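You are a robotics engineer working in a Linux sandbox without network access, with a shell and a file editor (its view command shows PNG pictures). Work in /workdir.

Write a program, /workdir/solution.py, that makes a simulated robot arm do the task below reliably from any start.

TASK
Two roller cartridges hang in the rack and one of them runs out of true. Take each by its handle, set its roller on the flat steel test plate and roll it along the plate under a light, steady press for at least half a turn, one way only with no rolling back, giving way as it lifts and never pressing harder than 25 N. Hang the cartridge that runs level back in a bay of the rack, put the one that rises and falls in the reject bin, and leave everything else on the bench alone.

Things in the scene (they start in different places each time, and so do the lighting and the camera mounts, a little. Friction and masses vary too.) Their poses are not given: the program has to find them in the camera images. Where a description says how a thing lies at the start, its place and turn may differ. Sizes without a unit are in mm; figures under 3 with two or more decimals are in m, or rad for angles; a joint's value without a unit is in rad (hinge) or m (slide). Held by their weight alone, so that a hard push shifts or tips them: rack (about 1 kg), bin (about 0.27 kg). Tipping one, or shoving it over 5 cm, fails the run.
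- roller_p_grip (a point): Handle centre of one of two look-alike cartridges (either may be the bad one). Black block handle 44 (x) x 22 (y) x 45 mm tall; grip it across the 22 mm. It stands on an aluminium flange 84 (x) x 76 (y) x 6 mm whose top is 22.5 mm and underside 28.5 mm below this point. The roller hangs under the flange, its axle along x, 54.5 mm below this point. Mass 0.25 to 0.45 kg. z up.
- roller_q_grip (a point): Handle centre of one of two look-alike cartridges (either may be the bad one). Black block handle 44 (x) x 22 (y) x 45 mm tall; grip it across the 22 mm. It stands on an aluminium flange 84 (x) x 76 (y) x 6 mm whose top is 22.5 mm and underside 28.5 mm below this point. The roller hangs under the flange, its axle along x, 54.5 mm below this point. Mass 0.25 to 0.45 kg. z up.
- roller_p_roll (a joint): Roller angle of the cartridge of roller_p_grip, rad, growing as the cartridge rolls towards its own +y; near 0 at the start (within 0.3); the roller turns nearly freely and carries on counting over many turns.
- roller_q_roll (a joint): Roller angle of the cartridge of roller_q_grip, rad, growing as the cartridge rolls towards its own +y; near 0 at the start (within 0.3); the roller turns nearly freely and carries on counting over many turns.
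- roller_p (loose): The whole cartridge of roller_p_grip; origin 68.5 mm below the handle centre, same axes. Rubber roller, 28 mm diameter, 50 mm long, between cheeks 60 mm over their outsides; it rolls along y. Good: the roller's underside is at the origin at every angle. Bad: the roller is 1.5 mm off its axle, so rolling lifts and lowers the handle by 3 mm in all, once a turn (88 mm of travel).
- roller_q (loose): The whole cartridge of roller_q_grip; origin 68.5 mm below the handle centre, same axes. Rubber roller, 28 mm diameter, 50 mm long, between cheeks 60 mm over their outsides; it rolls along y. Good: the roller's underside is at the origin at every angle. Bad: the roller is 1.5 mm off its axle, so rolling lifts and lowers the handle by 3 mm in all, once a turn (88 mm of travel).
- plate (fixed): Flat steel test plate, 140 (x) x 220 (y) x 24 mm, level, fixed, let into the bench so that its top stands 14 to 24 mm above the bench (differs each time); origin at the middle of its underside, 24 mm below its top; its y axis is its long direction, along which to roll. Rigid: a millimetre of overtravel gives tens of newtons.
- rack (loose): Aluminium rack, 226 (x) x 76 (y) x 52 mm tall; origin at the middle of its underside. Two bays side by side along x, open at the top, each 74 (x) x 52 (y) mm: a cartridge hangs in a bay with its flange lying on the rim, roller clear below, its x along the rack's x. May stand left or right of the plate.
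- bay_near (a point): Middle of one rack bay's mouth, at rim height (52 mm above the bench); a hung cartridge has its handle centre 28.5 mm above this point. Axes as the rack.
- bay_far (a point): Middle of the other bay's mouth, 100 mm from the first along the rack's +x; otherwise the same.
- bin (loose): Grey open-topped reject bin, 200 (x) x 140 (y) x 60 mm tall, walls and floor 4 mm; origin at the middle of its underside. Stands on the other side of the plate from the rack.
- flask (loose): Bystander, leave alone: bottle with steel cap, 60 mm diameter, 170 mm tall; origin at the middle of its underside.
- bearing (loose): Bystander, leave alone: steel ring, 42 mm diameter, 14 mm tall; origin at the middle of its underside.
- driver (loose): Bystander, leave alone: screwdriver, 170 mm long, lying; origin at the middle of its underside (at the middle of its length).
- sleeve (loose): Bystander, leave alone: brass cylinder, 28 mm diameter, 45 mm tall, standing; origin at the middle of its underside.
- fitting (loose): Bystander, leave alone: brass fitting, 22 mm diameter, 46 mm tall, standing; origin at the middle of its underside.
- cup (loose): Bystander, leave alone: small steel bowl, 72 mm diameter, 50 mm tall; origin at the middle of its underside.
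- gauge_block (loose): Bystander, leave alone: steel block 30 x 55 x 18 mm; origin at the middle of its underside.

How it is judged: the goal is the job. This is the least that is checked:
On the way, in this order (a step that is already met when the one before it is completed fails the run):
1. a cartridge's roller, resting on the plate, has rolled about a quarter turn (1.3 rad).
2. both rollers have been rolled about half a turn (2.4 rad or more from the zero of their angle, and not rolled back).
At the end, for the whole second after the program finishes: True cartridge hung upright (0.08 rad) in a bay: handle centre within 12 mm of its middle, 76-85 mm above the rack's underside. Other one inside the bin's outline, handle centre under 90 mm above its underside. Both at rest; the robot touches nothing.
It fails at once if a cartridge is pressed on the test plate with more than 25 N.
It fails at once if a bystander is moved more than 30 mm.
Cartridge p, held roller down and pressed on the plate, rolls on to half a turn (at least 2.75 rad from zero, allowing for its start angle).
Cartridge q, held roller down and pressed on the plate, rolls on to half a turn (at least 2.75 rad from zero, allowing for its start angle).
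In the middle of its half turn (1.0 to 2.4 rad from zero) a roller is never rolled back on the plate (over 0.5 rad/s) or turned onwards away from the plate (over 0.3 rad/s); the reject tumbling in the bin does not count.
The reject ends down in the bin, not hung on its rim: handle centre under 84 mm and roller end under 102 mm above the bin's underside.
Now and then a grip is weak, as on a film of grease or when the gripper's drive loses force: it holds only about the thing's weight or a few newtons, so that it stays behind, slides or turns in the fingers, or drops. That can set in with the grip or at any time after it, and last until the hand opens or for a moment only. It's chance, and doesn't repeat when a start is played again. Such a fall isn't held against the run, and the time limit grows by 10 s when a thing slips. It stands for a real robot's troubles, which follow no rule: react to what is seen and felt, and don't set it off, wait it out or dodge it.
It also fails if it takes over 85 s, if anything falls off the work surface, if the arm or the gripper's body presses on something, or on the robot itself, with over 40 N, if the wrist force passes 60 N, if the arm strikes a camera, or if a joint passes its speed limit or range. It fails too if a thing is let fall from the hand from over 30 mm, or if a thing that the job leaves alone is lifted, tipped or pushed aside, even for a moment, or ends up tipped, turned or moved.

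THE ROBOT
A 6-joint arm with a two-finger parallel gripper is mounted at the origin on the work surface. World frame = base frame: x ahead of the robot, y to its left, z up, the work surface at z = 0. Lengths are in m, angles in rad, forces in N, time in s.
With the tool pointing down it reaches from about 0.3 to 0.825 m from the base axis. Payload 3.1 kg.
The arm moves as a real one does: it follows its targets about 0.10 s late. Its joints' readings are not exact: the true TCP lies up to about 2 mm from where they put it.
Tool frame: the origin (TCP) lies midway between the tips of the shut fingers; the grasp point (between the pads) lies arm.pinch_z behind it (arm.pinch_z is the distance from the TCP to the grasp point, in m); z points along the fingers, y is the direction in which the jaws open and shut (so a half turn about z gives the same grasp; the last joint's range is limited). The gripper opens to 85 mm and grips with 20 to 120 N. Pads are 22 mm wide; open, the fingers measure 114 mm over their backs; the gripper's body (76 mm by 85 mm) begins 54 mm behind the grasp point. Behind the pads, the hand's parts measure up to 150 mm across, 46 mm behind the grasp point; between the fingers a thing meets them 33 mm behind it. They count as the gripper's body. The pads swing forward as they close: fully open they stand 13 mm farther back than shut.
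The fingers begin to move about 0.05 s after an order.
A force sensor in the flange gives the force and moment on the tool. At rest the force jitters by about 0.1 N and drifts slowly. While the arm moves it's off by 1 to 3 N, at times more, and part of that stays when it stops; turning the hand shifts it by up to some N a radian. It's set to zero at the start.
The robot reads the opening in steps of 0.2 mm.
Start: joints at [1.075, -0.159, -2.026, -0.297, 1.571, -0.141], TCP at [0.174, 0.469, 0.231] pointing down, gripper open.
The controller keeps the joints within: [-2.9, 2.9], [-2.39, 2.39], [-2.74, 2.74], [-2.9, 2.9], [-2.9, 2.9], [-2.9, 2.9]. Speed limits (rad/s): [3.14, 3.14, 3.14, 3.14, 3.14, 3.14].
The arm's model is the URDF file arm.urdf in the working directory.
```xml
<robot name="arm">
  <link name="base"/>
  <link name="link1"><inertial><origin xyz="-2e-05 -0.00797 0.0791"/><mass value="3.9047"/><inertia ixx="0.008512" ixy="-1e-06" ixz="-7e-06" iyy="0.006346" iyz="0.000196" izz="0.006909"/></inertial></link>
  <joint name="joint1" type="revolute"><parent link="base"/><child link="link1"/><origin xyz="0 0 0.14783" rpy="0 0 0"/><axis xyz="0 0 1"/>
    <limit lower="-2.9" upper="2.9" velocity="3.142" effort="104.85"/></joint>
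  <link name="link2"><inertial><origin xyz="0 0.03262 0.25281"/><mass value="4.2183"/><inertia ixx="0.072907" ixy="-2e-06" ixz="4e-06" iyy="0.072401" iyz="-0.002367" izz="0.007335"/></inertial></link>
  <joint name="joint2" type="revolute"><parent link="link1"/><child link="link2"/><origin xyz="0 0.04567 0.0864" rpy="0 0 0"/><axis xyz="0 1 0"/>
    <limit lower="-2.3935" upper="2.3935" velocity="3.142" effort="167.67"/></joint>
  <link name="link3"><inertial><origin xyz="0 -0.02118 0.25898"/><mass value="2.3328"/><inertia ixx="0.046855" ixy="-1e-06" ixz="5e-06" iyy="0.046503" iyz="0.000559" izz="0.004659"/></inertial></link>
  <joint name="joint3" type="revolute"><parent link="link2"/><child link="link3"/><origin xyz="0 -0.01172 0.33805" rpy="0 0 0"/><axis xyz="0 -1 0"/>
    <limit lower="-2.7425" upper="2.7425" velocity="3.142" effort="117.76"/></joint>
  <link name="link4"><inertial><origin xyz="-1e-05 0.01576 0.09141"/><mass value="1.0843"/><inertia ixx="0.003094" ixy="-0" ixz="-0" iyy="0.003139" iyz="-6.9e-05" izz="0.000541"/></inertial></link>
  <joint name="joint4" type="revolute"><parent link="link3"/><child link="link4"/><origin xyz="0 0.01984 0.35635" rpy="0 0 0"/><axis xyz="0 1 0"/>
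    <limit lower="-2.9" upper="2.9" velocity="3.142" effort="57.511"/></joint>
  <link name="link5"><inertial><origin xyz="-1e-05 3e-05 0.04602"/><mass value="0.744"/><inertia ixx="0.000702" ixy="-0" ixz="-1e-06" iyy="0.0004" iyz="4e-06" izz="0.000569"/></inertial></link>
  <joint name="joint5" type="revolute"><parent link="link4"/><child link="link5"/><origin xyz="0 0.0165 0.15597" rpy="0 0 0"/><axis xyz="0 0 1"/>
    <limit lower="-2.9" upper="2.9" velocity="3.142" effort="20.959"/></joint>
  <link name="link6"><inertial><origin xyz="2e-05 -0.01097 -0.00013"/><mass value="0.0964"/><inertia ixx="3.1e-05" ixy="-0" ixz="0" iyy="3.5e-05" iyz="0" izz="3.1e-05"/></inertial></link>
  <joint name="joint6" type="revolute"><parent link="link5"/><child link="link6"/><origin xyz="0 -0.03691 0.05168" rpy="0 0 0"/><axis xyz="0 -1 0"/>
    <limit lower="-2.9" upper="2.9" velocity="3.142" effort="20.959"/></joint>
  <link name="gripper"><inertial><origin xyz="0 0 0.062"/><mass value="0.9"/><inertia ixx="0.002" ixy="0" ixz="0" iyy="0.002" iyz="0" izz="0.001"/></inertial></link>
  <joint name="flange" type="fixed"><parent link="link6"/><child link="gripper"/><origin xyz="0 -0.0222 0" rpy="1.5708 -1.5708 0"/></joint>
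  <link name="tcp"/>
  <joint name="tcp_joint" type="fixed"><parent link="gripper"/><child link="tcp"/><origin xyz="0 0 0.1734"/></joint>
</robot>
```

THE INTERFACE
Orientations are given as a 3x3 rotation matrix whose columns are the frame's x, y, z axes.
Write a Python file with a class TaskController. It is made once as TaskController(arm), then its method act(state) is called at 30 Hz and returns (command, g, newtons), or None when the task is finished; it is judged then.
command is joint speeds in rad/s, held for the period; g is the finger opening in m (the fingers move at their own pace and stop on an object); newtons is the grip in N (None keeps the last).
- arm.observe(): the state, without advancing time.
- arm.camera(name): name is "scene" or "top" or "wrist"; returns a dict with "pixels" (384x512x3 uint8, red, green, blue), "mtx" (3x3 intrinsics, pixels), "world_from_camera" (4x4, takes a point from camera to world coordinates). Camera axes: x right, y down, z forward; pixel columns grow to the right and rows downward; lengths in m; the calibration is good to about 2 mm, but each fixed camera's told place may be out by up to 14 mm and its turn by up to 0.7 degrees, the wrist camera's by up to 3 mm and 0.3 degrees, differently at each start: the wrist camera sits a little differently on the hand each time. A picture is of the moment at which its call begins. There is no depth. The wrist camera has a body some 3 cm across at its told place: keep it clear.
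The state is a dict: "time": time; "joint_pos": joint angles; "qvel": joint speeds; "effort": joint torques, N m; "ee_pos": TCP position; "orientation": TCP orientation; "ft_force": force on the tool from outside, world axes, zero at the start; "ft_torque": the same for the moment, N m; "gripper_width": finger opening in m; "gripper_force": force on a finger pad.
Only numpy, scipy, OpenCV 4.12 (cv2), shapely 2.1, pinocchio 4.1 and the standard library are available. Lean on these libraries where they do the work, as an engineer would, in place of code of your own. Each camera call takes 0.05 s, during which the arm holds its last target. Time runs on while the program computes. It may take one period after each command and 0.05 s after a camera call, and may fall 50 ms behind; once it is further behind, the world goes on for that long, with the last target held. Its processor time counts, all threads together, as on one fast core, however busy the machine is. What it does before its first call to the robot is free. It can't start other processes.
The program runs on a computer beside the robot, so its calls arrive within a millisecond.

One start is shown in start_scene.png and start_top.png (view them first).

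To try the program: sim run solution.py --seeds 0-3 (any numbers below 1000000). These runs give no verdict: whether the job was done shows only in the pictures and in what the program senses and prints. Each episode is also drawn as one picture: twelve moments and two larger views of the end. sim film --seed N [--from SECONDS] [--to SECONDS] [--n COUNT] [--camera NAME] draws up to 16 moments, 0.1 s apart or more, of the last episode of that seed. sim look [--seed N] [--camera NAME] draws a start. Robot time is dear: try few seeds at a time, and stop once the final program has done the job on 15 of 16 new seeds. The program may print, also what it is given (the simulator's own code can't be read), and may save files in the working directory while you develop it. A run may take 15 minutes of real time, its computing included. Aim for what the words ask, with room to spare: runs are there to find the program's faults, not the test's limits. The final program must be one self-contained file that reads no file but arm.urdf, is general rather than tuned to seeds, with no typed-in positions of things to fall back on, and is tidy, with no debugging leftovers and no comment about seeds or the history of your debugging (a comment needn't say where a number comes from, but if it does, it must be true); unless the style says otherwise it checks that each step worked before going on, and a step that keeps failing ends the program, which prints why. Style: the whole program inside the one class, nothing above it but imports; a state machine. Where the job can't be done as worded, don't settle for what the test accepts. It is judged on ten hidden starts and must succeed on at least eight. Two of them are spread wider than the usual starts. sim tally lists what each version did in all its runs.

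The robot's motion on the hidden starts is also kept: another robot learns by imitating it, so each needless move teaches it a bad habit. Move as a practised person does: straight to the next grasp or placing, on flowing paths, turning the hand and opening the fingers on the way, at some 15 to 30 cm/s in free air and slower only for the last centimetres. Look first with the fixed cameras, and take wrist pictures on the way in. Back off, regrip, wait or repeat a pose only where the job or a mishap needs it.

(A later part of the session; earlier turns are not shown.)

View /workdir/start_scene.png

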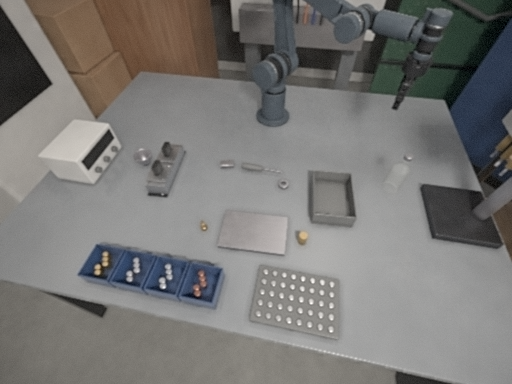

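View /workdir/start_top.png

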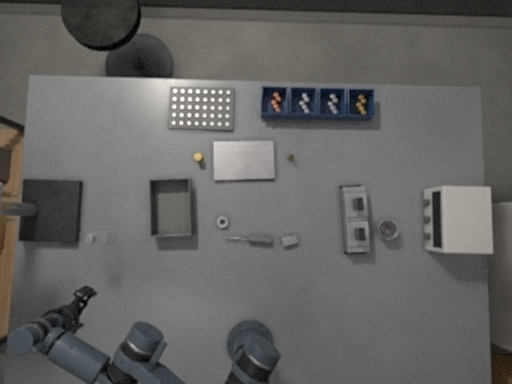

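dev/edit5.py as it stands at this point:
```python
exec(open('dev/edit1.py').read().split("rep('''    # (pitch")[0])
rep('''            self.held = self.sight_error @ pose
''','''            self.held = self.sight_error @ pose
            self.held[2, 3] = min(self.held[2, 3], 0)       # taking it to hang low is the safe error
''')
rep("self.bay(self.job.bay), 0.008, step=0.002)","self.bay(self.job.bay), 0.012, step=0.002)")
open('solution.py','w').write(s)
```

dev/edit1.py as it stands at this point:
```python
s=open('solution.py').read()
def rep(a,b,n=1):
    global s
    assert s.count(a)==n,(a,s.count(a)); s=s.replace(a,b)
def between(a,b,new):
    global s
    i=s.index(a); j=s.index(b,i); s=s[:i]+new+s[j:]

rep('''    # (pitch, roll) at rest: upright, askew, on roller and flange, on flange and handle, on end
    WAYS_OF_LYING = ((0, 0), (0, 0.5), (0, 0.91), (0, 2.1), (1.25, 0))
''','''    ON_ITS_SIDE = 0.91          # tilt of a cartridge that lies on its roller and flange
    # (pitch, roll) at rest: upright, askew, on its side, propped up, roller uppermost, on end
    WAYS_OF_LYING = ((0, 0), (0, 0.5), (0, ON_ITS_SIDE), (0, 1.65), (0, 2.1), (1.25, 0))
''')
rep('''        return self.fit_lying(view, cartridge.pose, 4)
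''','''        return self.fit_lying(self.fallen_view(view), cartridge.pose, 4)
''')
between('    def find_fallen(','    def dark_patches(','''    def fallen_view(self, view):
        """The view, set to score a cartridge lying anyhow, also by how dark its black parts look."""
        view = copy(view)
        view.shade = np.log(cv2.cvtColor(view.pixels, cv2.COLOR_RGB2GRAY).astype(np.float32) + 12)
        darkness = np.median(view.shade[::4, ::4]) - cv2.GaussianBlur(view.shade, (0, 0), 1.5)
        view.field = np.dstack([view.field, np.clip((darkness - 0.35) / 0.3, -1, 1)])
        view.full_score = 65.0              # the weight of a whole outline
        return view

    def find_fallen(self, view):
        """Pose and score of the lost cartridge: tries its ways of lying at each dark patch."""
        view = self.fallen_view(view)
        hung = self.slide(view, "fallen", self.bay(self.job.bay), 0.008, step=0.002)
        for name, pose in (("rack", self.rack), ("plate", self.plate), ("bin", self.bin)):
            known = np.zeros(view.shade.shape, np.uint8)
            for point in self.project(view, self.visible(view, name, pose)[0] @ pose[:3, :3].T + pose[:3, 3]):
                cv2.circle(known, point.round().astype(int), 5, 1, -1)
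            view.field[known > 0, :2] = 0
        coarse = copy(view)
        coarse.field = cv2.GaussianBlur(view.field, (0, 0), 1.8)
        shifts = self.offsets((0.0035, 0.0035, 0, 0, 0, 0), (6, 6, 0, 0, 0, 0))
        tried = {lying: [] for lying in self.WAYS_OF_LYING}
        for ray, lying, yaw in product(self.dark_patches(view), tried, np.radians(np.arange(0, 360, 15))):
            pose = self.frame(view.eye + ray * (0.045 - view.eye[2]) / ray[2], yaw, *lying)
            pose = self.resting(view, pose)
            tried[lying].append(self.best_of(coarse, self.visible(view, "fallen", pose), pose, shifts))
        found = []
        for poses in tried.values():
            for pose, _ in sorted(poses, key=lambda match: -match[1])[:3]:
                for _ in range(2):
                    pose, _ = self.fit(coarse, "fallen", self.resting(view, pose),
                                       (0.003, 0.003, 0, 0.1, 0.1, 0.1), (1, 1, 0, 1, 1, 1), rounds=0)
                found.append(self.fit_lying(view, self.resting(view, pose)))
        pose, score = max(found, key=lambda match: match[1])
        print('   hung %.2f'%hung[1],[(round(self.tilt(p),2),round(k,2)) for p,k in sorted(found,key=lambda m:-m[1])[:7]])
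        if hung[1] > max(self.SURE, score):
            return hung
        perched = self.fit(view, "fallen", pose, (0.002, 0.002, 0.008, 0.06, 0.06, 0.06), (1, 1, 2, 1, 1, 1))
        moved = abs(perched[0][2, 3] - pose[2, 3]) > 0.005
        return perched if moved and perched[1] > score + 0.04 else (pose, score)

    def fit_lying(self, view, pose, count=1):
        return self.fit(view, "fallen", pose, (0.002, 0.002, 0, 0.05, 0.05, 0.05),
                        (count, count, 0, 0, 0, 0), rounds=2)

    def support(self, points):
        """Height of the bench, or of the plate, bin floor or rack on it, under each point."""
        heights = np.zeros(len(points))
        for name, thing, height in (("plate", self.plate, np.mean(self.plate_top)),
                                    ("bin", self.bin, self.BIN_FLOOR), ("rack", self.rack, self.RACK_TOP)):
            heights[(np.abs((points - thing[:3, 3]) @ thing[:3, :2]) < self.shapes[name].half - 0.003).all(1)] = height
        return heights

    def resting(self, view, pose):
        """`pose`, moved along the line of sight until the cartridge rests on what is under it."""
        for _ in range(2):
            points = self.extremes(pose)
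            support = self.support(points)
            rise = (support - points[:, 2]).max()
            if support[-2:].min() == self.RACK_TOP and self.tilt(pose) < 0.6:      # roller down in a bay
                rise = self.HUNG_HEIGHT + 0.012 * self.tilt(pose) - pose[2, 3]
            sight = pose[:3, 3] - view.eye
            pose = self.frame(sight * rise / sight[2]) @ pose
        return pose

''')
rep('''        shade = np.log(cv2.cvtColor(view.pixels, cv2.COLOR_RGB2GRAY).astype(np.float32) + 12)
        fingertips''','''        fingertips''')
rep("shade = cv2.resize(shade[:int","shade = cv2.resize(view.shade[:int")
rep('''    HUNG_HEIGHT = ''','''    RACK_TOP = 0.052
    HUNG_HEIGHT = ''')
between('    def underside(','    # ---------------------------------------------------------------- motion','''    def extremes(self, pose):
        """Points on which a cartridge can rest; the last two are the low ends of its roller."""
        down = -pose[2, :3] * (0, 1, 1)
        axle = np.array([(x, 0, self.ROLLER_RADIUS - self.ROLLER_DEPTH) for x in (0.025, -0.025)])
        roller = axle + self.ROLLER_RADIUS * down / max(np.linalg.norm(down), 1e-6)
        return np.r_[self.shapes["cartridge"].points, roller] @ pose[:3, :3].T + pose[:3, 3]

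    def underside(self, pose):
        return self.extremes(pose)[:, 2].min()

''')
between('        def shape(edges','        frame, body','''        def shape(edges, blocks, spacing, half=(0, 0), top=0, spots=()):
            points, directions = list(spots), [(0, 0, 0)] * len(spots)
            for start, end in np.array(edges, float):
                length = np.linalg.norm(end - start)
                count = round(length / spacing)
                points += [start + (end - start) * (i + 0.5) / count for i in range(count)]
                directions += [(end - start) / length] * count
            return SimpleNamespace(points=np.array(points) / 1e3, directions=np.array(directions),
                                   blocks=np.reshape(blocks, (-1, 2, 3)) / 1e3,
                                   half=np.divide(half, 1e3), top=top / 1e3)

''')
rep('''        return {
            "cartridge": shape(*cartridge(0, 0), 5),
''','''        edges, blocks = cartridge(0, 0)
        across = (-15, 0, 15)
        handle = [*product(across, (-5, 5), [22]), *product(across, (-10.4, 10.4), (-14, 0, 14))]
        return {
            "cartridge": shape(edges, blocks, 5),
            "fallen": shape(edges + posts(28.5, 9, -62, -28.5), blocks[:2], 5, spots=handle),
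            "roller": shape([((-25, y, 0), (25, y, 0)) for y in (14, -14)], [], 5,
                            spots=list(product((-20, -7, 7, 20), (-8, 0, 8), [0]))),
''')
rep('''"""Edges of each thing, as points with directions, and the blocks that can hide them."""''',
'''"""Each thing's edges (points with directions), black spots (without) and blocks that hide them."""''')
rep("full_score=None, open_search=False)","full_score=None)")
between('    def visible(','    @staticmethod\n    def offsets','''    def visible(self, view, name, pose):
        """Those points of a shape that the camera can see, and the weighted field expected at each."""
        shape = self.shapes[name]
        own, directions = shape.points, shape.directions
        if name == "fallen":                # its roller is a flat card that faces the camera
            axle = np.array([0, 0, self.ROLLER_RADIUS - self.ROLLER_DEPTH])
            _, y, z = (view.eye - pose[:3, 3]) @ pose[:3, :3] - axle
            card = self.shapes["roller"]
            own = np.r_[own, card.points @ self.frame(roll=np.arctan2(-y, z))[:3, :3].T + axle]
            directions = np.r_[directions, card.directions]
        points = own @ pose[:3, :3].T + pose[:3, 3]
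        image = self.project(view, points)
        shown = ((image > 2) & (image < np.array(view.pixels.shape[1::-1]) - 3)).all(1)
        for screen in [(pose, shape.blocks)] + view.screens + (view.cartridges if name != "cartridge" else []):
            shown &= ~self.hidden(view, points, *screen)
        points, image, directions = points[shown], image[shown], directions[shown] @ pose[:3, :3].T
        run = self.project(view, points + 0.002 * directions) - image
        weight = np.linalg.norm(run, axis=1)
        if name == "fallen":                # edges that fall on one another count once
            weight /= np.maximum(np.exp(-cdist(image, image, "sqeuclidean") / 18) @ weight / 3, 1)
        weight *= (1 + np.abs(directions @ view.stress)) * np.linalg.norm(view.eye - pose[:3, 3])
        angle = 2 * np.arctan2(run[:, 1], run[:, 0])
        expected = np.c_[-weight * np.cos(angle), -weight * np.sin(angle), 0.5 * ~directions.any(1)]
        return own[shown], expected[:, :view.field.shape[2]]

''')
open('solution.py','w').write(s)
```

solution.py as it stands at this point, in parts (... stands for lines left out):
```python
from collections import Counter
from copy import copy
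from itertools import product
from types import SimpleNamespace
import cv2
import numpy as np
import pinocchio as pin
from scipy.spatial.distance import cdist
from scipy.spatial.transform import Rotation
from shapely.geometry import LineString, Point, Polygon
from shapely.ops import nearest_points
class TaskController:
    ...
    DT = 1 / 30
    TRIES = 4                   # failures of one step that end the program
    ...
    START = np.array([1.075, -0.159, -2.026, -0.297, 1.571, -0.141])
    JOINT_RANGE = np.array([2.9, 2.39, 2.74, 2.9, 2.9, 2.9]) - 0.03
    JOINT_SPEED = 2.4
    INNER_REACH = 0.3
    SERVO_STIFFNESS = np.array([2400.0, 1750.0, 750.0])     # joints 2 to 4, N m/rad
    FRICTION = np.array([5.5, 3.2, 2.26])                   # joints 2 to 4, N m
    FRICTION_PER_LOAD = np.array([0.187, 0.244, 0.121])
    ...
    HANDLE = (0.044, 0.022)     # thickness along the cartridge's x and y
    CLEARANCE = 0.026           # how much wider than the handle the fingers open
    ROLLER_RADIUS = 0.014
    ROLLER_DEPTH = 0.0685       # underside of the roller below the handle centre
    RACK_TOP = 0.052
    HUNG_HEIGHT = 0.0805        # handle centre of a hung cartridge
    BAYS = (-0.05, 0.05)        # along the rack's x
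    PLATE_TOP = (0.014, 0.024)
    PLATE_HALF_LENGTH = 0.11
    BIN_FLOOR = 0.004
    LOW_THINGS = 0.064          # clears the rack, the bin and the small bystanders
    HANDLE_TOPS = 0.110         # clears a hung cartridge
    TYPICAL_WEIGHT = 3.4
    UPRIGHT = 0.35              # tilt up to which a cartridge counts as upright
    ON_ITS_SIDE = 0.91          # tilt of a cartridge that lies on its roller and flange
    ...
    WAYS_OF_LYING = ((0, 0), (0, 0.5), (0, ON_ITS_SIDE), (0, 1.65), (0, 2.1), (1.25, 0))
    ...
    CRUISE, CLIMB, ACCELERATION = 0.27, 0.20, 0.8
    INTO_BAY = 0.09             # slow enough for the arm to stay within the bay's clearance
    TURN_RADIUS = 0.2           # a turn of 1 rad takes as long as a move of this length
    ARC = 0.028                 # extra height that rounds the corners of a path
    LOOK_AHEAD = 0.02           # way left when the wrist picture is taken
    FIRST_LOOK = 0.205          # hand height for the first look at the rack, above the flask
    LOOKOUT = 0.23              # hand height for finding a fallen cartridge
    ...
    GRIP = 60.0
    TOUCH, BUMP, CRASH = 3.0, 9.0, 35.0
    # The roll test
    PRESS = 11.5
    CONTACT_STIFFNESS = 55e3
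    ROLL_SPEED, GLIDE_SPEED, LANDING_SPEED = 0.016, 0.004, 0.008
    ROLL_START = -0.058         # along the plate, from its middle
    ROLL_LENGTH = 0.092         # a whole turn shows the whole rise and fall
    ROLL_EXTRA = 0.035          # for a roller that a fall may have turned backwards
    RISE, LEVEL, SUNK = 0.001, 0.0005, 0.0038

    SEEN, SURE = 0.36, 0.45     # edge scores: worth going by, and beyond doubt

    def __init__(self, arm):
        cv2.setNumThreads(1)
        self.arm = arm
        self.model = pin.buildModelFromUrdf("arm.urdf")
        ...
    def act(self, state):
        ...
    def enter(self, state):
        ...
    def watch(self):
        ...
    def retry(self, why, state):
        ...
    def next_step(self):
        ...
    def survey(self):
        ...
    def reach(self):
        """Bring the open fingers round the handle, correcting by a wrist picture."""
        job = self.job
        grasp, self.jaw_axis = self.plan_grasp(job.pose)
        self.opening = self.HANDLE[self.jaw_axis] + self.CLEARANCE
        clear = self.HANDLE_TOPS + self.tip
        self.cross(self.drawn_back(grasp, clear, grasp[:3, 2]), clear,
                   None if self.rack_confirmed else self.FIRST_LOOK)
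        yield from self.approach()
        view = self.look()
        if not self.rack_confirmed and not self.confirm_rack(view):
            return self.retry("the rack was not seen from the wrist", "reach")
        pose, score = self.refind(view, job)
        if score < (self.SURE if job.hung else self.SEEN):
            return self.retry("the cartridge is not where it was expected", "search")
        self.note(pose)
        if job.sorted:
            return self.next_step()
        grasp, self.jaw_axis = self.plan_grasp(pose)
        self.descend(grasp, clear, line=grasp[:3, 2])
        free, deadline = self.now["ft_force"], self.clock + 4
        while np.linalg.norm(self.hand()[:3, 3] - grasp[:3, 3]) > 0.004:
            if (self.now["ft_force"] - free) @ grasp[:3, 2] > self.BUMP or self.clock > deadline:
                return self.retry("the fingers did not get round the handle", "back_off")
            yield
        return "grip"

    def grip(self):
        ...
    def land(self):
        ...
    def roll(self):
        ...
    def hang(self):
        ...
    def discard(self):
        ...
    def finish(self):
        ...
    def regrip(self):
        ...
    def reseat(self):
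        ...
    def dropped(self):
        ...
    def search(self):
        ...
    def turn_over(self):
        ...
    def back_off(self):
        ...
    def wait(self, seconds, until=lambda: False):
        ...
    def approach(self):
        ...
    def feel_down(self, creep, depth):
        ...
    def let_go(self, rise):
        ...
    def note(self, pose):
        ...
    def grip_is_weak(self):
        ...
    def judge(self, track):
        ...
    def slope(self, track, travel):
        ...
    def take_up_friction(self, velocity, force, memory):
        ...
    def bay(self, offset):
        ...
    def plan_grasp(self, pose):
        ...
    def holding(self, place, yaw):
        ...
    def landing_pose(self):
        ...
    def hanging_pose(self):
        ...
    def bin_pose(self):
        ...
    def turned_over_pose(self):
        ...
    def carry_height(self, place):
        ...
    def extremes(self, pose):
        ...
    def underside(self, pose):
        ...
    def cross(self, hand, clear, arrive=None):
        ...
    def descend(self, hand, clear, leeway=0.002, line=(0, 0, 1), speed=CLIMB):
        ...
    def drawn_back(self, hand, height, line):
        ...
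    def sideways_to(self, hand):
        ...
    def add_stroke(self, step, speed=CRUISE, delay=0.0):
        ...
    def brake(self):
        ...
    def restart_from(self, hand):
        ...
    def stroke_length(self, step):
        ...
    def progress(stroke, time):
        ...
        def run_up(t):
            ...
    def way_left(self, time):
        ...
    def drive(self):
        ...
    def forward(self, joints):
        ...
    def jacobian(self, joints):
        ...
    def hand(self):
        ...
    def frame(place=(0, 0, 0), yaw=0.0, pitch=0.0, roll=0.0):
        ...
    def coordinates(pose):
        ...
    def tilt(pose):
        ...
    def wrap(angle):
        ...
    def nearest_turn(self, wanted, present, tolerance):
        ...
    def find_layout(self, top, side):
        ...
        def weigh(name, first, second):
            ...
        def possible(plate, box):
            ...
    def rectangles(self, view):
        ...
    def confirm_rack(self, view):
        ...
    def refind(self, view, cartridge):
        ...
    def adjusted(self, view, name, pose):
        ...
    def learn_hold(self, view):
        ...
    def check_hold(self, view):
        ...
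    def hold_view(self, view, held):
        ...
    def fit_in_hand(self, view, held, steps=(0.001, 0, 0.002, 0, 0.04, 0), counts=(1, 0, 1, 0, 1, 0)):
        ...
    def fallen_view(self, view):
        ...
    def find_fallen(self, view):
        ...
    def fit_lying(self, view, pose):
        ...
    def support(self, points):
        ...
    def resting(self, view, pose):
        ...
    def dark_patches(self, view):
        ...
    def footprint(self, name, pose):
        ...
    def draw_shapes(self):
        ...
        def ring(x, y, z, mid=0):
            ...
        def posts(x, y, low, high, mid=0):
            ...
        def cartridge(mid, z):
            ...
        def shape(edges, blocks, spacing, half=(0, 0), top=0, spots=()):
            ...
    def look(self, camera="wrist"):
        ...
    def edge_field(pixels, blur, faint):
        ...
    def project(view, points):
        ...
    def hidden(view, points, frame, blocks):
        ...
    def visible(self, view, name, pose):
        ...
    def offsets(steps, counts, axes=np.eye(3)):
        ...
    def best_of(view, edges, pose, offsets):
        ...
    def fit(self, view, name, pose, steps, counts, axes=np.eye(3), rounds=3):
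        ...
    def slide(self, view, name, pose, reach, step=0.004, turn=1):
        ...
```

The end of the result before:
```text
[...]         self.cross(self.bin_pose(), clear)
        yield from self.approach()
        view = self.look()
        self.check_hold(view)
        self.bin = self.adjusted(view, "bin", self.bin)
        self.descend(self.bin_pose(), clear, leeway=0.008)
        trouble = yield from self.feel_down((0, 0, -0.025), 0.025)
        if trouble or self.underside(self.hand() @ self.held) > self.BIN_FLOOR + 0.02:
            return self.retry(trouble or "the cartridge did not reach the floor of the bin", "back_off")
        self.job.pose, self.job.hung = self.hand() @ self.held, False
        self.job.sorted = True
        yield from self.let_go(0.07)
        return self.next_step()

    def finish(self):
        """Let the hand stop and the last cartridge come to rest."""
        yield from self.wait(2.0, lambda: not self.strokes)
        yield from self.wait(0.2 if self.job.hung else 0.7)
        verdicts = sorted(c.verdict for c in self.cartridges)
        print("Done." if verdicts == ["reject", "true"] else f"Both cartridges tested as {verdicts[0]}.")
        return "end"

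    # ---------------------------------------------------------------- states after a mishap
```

```bash
cd /workdir && cat > dev/edit12.py <<'E'
exec(open('dev/edit1.py').read().split("rep('''    # (pitch")[0])
rep('''        if score < (self.SURE if job.hung else self.SEEN):
''','''        if score < (self.SURE if job.hung and not job.untouched else self.SEEN):    # an empty bay looks alike
''')
rep('''        if score < (self.SURE if job.hung and not job.untouched else self.SEEN):    # an empty bay looks alike
''','''        bay_may_be_empty = job.hung and not job.untouched       # its edges pass for a cartridge's
        if score < (self.SURE if bay_may_be_empty else self.SEEN):
''')
rep('''    RISE, LEVEL, SUNK = 0.001, 0.0005, 0.0038
''','''    RISE, LEVEL = 0.001, 0.0005     # least rise of the reject, most wander of the true one
    SUNK = 0.0038               # a height range that only a slip can explain
''')
rep('''    RISE, LEVEL = 0.001, 0.0005     # least rise of the reject, most wander of the true one
''','''    RISE = 0.001                # least rise of the reject
    LEVEL = 0.0005              # most wander of the true cartridge
''')
open('solution.py','w').write(s)
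E
python3 dev/edit12.py; cat > dev/ends.py <<'E'
import sys,glob,os,numpy as np,cv2
ims=[]
for s in range(int(sys.argv[1]),int(sys.argv[2])+1):
    f=max(glob.glob(f'pics/film_*_{s}.png'),key=os.path.getmtime);im=cv2.imread(f)
    a=np.hstack([cv2.resize(im[0:225,0:300],(400,300)),cv2.resize(im[450:675,900:1200],(400,300)),cv2.resize(im[675:,:600],(400,300)),im[750:1050,600:]]);cv2.putText(a,str(s),(5,40),0,.9,(0,255,255),2);ims.append(a)
cv2.imwrite('pics/ends.png',np.vstack(ims))
E
md5sum solution.py; sim run solution.py --seeds 200-203; python3 dev/ends.py 200 203
```

View /workdir/pics/ends.png

```text
36dcd9eb3193b5a31619a4acec7e669d  solution.py
seed 200: ran (32.95 s, 0.13 s of it while the program computed)
  peaks (forces smoothed over 0.04 s; joint_speed as a share of its limit): {'wrist_N': 9.37, 'joint_speed': 0.34}
  printed:
    13.7 s: true, height range 0.1 mm
    27.4 s: reject, height range 3.0 mm
    Done.
seed 201: ran (34.72 s, 0.43 s of it while the program computed)
  peaks (forces smoothed over 0.04 s; joint_speed as a share of its limit): {'wrist_N': 13.4, 'joint_speed': 0.27}
  printed:
    13.0 s: reject, height range 3.0 mm
    30.0 s: true, height range 0.1 mm
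    Done.
seed 202: ran (35.28 s, 0.16 s of it while the program computed)
  peaks (forces smoothed over 0.04 s; joint_speed as a share of its limit): {'wrist_N': 10.68, 'joint_speed': 0.31}
  printed:
    14.2 s: reject, height range 3.0 mm
    30.0 s: true, height range 0.1 mm
    Done.
seed 203: ran (34.91 s, 0.12 s of it while the program computed)
  peaks (forces smoothed over 0.04 s; joint_speed as a share of its limit): {'wrist_N': 10.24, 'joint_speed': 0.26}
  printed:
    13.7 s: reject, height range 3.0 mm
    30.1 s: true, height range 0.1 mm
    Done.
seed 200 drawn, picture: /workdir/pics/film_65_200.png
seed 201 drawn, picture: /workdir/pics/film_65_201.png
seed 202 drawn, picture: /workdir/pics/film_65_202.png
seed 203 drawn, picture: /workdir/pics/film_65_203.png
4 run
```

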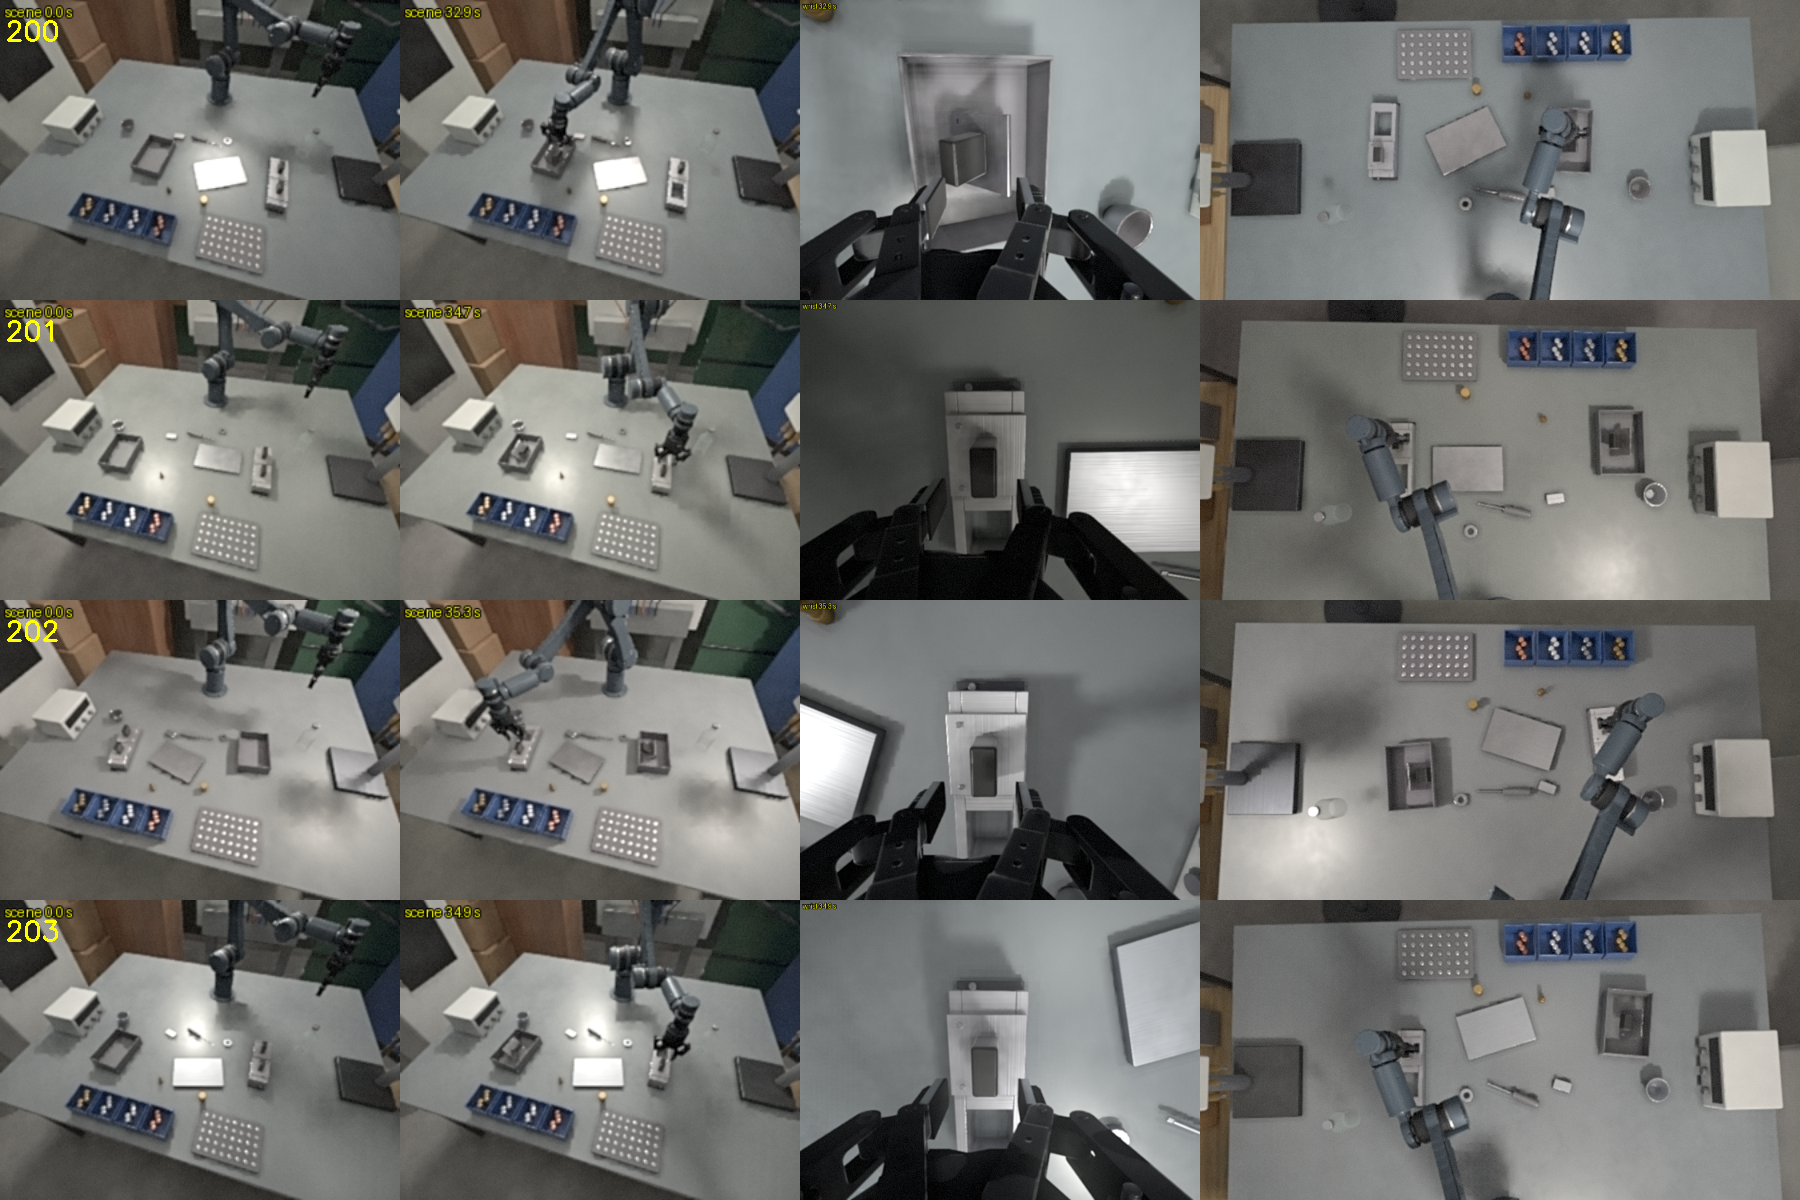

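```bash
cd /workdir && sim run solution.py --seeds 204-207 | grep -v drawn; python3 dev/ends.py 204 207
```

View /workdir/pics/ends.png

```text
seed 204: ran (33.44 s, 0.16 s of it while the program computed)
  peaks (forces smoothed over 0.04 s; joint_speed as a share of its limit): {'wrist_N': 12.68, 'joint_speed': 0.29}
  printed:
    13.1 s: reject, height range 3.0 mm
    28.6 s: true, height range 0.1 mm
    Done.
seed 205: ran (33.71 s, 0.19 s of it while the program computed)
  peaks (forces smoothed over 0.04 s; joint_speed as a share of its limit): {'wrist_N': 12.37, 'joint_speed': 0.29}
  printed:
    13.1 s: reject, height range 3.0 mm
    28.8 s: true, height range 0.2 mm
    Done.
seed 206: ran (33.44 s, 0.19 s of it while the program computed)
  peaks (forces smoothed over 0.04 s; joint_speed as a share of its limit): {'wrist_N': 11.1, 'joint_speed': 0.25}
  printed:
    13.7 s: reject, height range 3.0 mm
    28.3 s: true, height range 0.1 mm
    Done.
seed 207: ran (32.35 s, 0.3 s of it while the program computed)
  peaks (forces smoothed over 0.04 s; joint_speed as a share of its limit): {'wrist_N': 12.81, 'joint_speed': 0.26}
  printed:
    13.7 s: true, height range 0.2 mm
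    27.3 s: reject, height range 3.0 mm
    Done.
4 run
```

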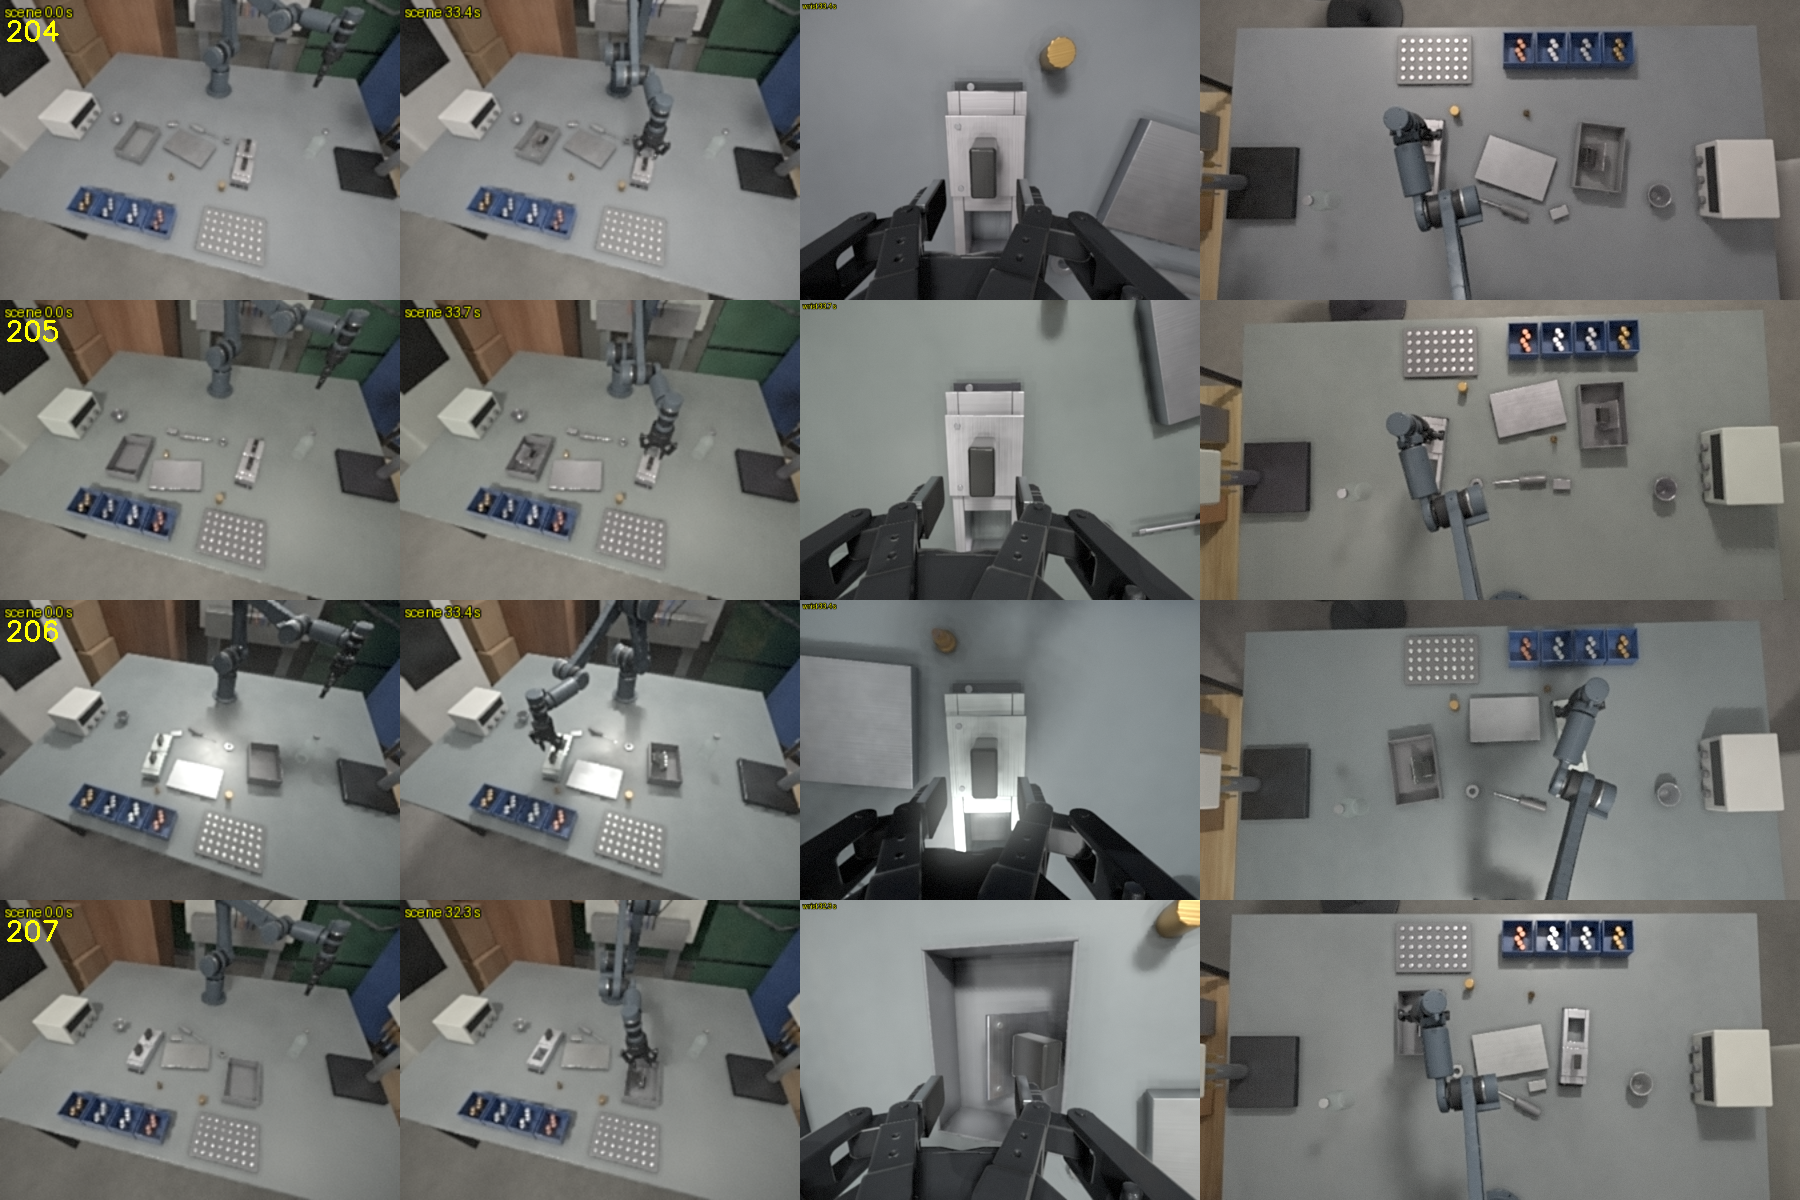

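```bash
cd /workdir && sim run solution.py --seeds 208-211 | grep -v drawn; python3 dev/ends.py 208 211
```

View /workdir/pics/ends.png

```text
seed 208: ran (37.7 s, 0.22 s of it while the program computed)
  peaks (forces smoothed over 0.04 s; joint_speed as a share of its limit): {'wrist_N': 12.42, 'joint_speed': 0.25}
  printed:
    15.4 s: reject, height range 3.0 mm
    31.8 s: true, height range 0.1 mm
    Done.
seed 209: ran (36.38 s, 0.26 s of it while the program computed)
  peaks (forces smoothed over 0.04 s; joint_speed as a share of its limit): {'wrist_N': 9.58, 'joint_speed': 0.27}
  printed:
    15.2 s: true, height range 0.1 mm
    30.9 s: reject, height range 3.0 mm
    Done.
seed 210: ran (34.89 s, 0.24 s of it while the program computed)
  peaks (forces smoothed over 0.04 s; joint_speed as a share of its limit): {'wrist_N': 10.99, 'joint_speed': 0.32}
  printed:
    14.7 s: reject, height range 3.0 mm
    29.7 s: true, height range 0.1 mm
    Done.
seed 211: ran (34.0 s, 0.15 s of it while the program computed)
  peaks (forces smoothed over 0.04 s; joint_speed as a share of its limit): {'wrist_N': 13.03, 'joint_speed': 0.29}
  printed:
    13.4 s: true, height range 0.1 mm
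    28.1 s: reject, height range 3.0 mm
    Done.
4 run
```

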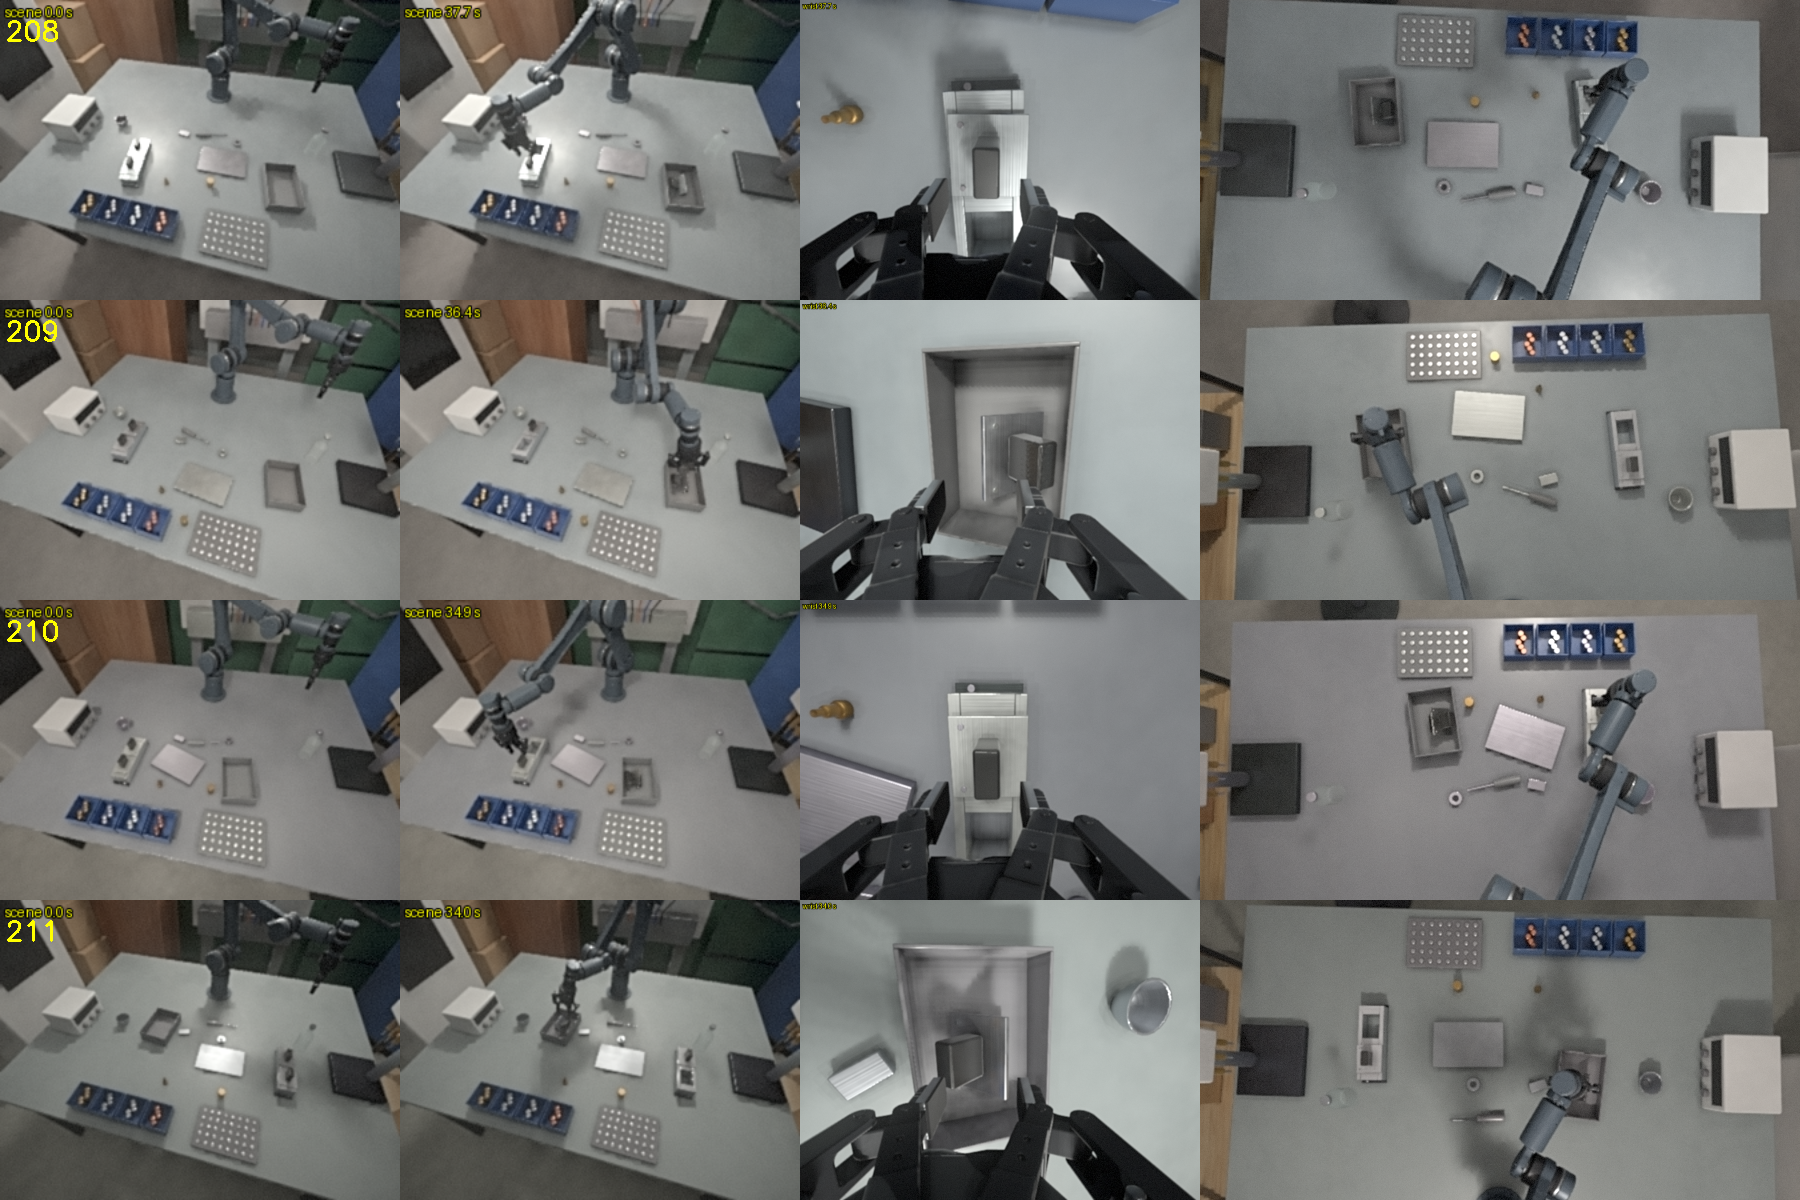

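```bash
cd /workdir && sim run solution.py --seeds 212-215 | grep -v drawn; python3 dev/ends.py 212 215; sim tally; md5sum solution.py; grep -n -i -E "seed|debug|todo|pickle|open\(" solution.py; awk 'length>110' solution.py; wc -l solution.py
```

View /workdir/pics/ends.png

```text
seed 212: ran (36.5 s, 0.18 s of it while the program computed)
  peaks (forces smoothed over 0.04 s; joint_speed as a share of its limit): {'wrist_N': 11.43, 'joint_speed': 0.29}
  printed:
    15.7 s: reject, height range 3.0 mm
    31.1 s: true, height range 0.1 mm
    Done.
seed 213: ran (34.08 s, 0.17 s of it while the program computed)
  peaks (forces smoothed over 0.04 s; joint_speed as a share of its limit): {'wrist_N': 11.38, 'joint_speed': 0.23}
  printed:
    13.8 s: reject, height range 3.0 mm
    29.3 s: true, height range 0.1 mm
    Done.
seed 214: ran (35.64 s, 0.19 s of it while the program computed)
  peaks (forces smoothed over 0.04 s; joint_speed as a share of its limit): {'wrist_N': 10.48, 'joint_speed': 0.27}
  printed:
    15.6 s: true, height range 0.1 mm
    29.7 s: reject, height range 3.0 mm
    Done.
seed 215: ran (32.96 s, 0.21 s of it while the program computed)
  peaks (forces smoothed over 0.04 s; joint_speed as a share of its limit): {'wrist_N': 10.37, 'joint_speed': 0.25}
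  printed:
    12.8 s: true, height range 0.1 mm
    27.7 s: reject, height range 3.0 mm
    Done.
4 run
versions 1-11: 43 runs
version 12, dev/run_h.py: 1 runs, on seeds 18; peak wrist force 10 N, highest fall 24 mm, largest shift of a thing to be left alone 0 mm
version 13, dev/run_i.py: 1 runs, on seeds 17; peak wrist force 14 N, highest fall 51 mm, largest shift of a thing to be left alone 0 mm
version 14, dev/run_i.py: 1 runs, on seeds 18; peak wrist force 12 N, highest fall 48 mm, largest shift of a thing to be left alone 0 mm
version 15, dev/run_j.py: 1 runs, on seeds 19; peak wrist force 14 N, highest fall 38 mm, largest shift of a thing to be left alone 0 mm
version 16, dev/run_j.py: 1 runs, on seeds 20; peak wrist force 10 N, highest fall 8 mm, largest shift of a thing to be left alone 0 mm
version 17, solution.py: 4 runs, on seeds 100-103; peak wrist force 11 N, highest fall 1 mm, largest shift of a thing to be left alone 0 mm
version 18, dev/run_k.py: 1 runs, on seeds 100; peak wrist force 11 N, highest fall 0 mm, largest shift of a thing to be left alone 0 mm
version 19, dev/run_l.py: 1 runs, on seeds 100; peak wrist force 27 N, highest fall 1 mm, largest shift of a thing to be left alone 0 mm
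version 20, dev/run_l.py: 1 runs, on seeds 15; peak wrist force 11 N, highest fall 7 mm, largest shift of a thing to be left alone 0 mm
version 21, dev/run_m.py: 4 runs, on seeds 15,21-22,100; peak wrist force 12 N, highest fall 0 mm, largest shift of a thing to be left alone 0 mm
version 22, dev/run_n.py: 2 runs, on seeds 15,23; peak wrist force 11 N, highest fall 0 mm, largest shift of a thing to be left alone 0 mm
version 23, solution.py as it stands: 16 runs, on seeds 200-215; peak wrist force 13 N, highest fall 0 mm, largest shift of a thing to be left alone 0 mm
36dcd9eb3193b5a31619a4acec7e669d  solution.py
1155 solution.py
```

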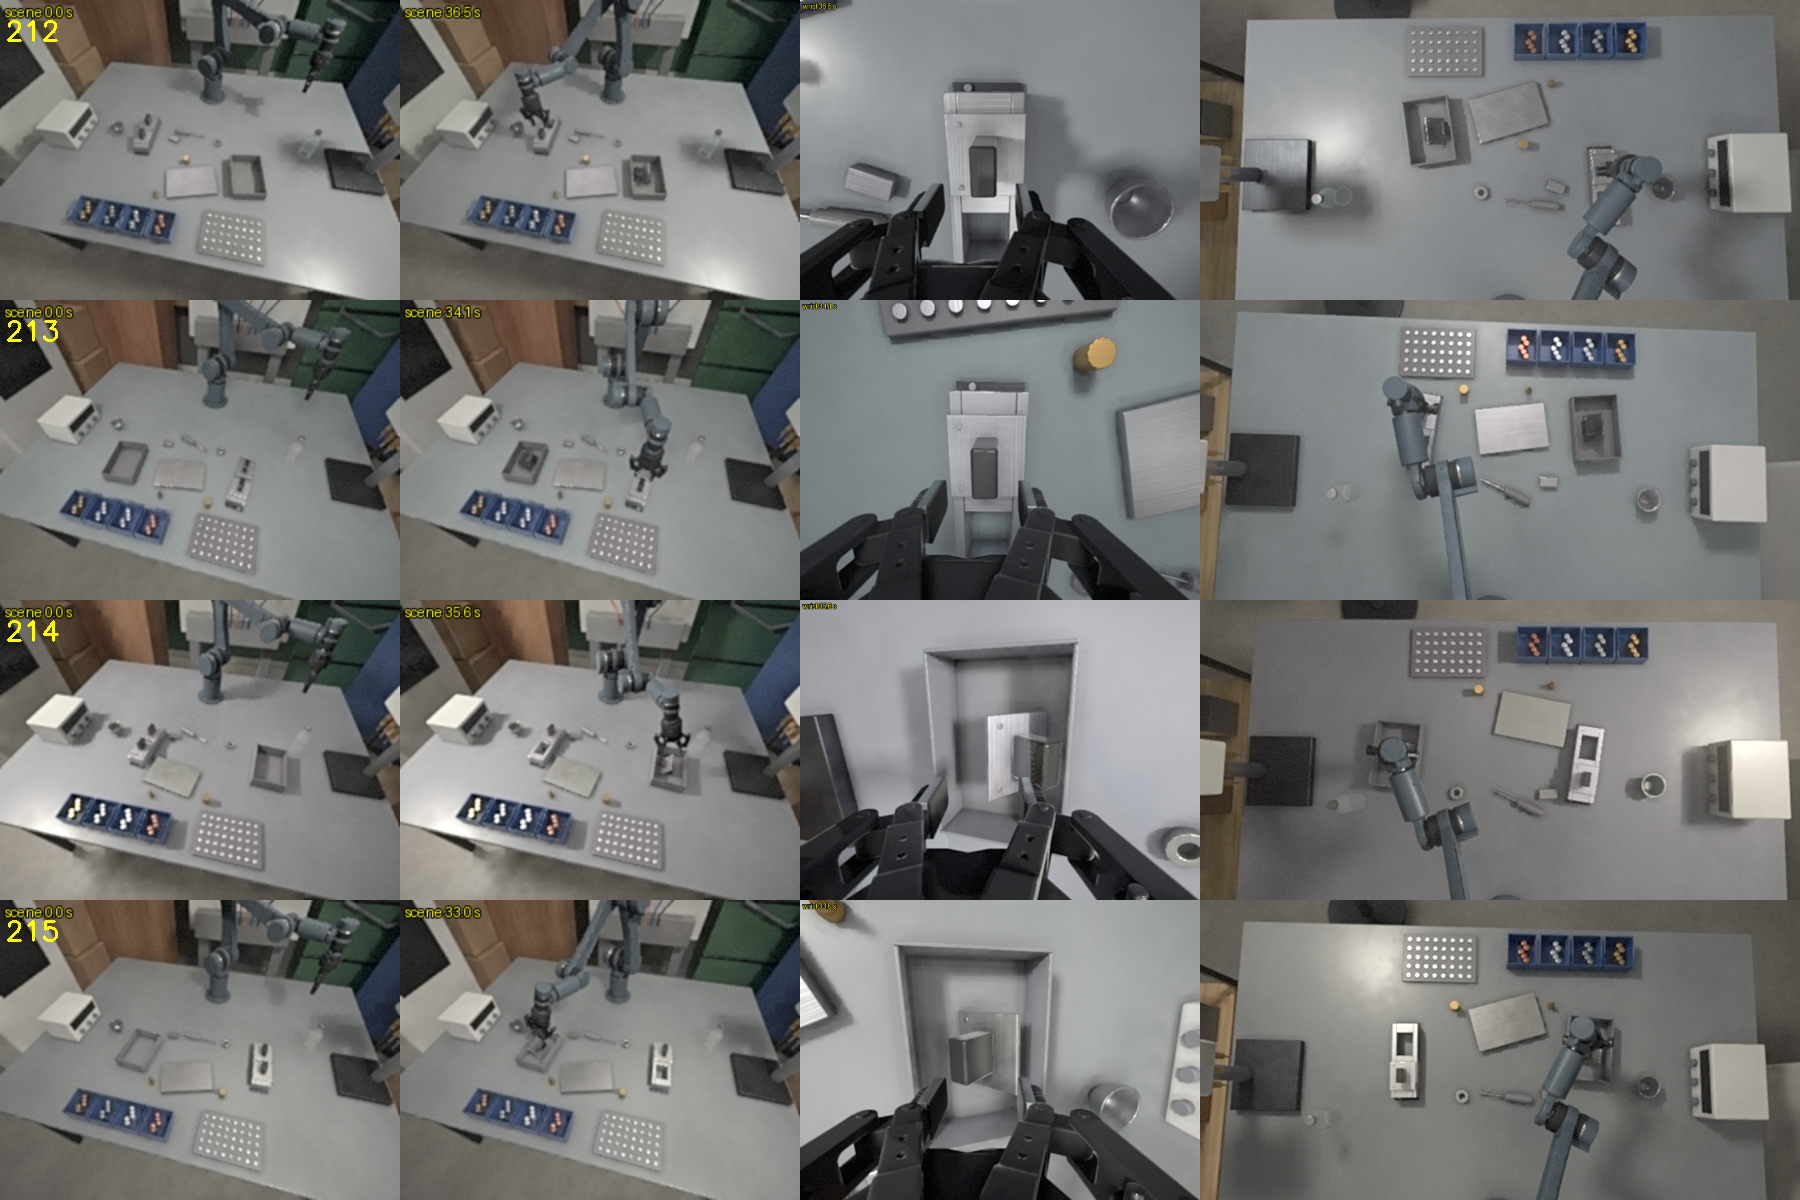

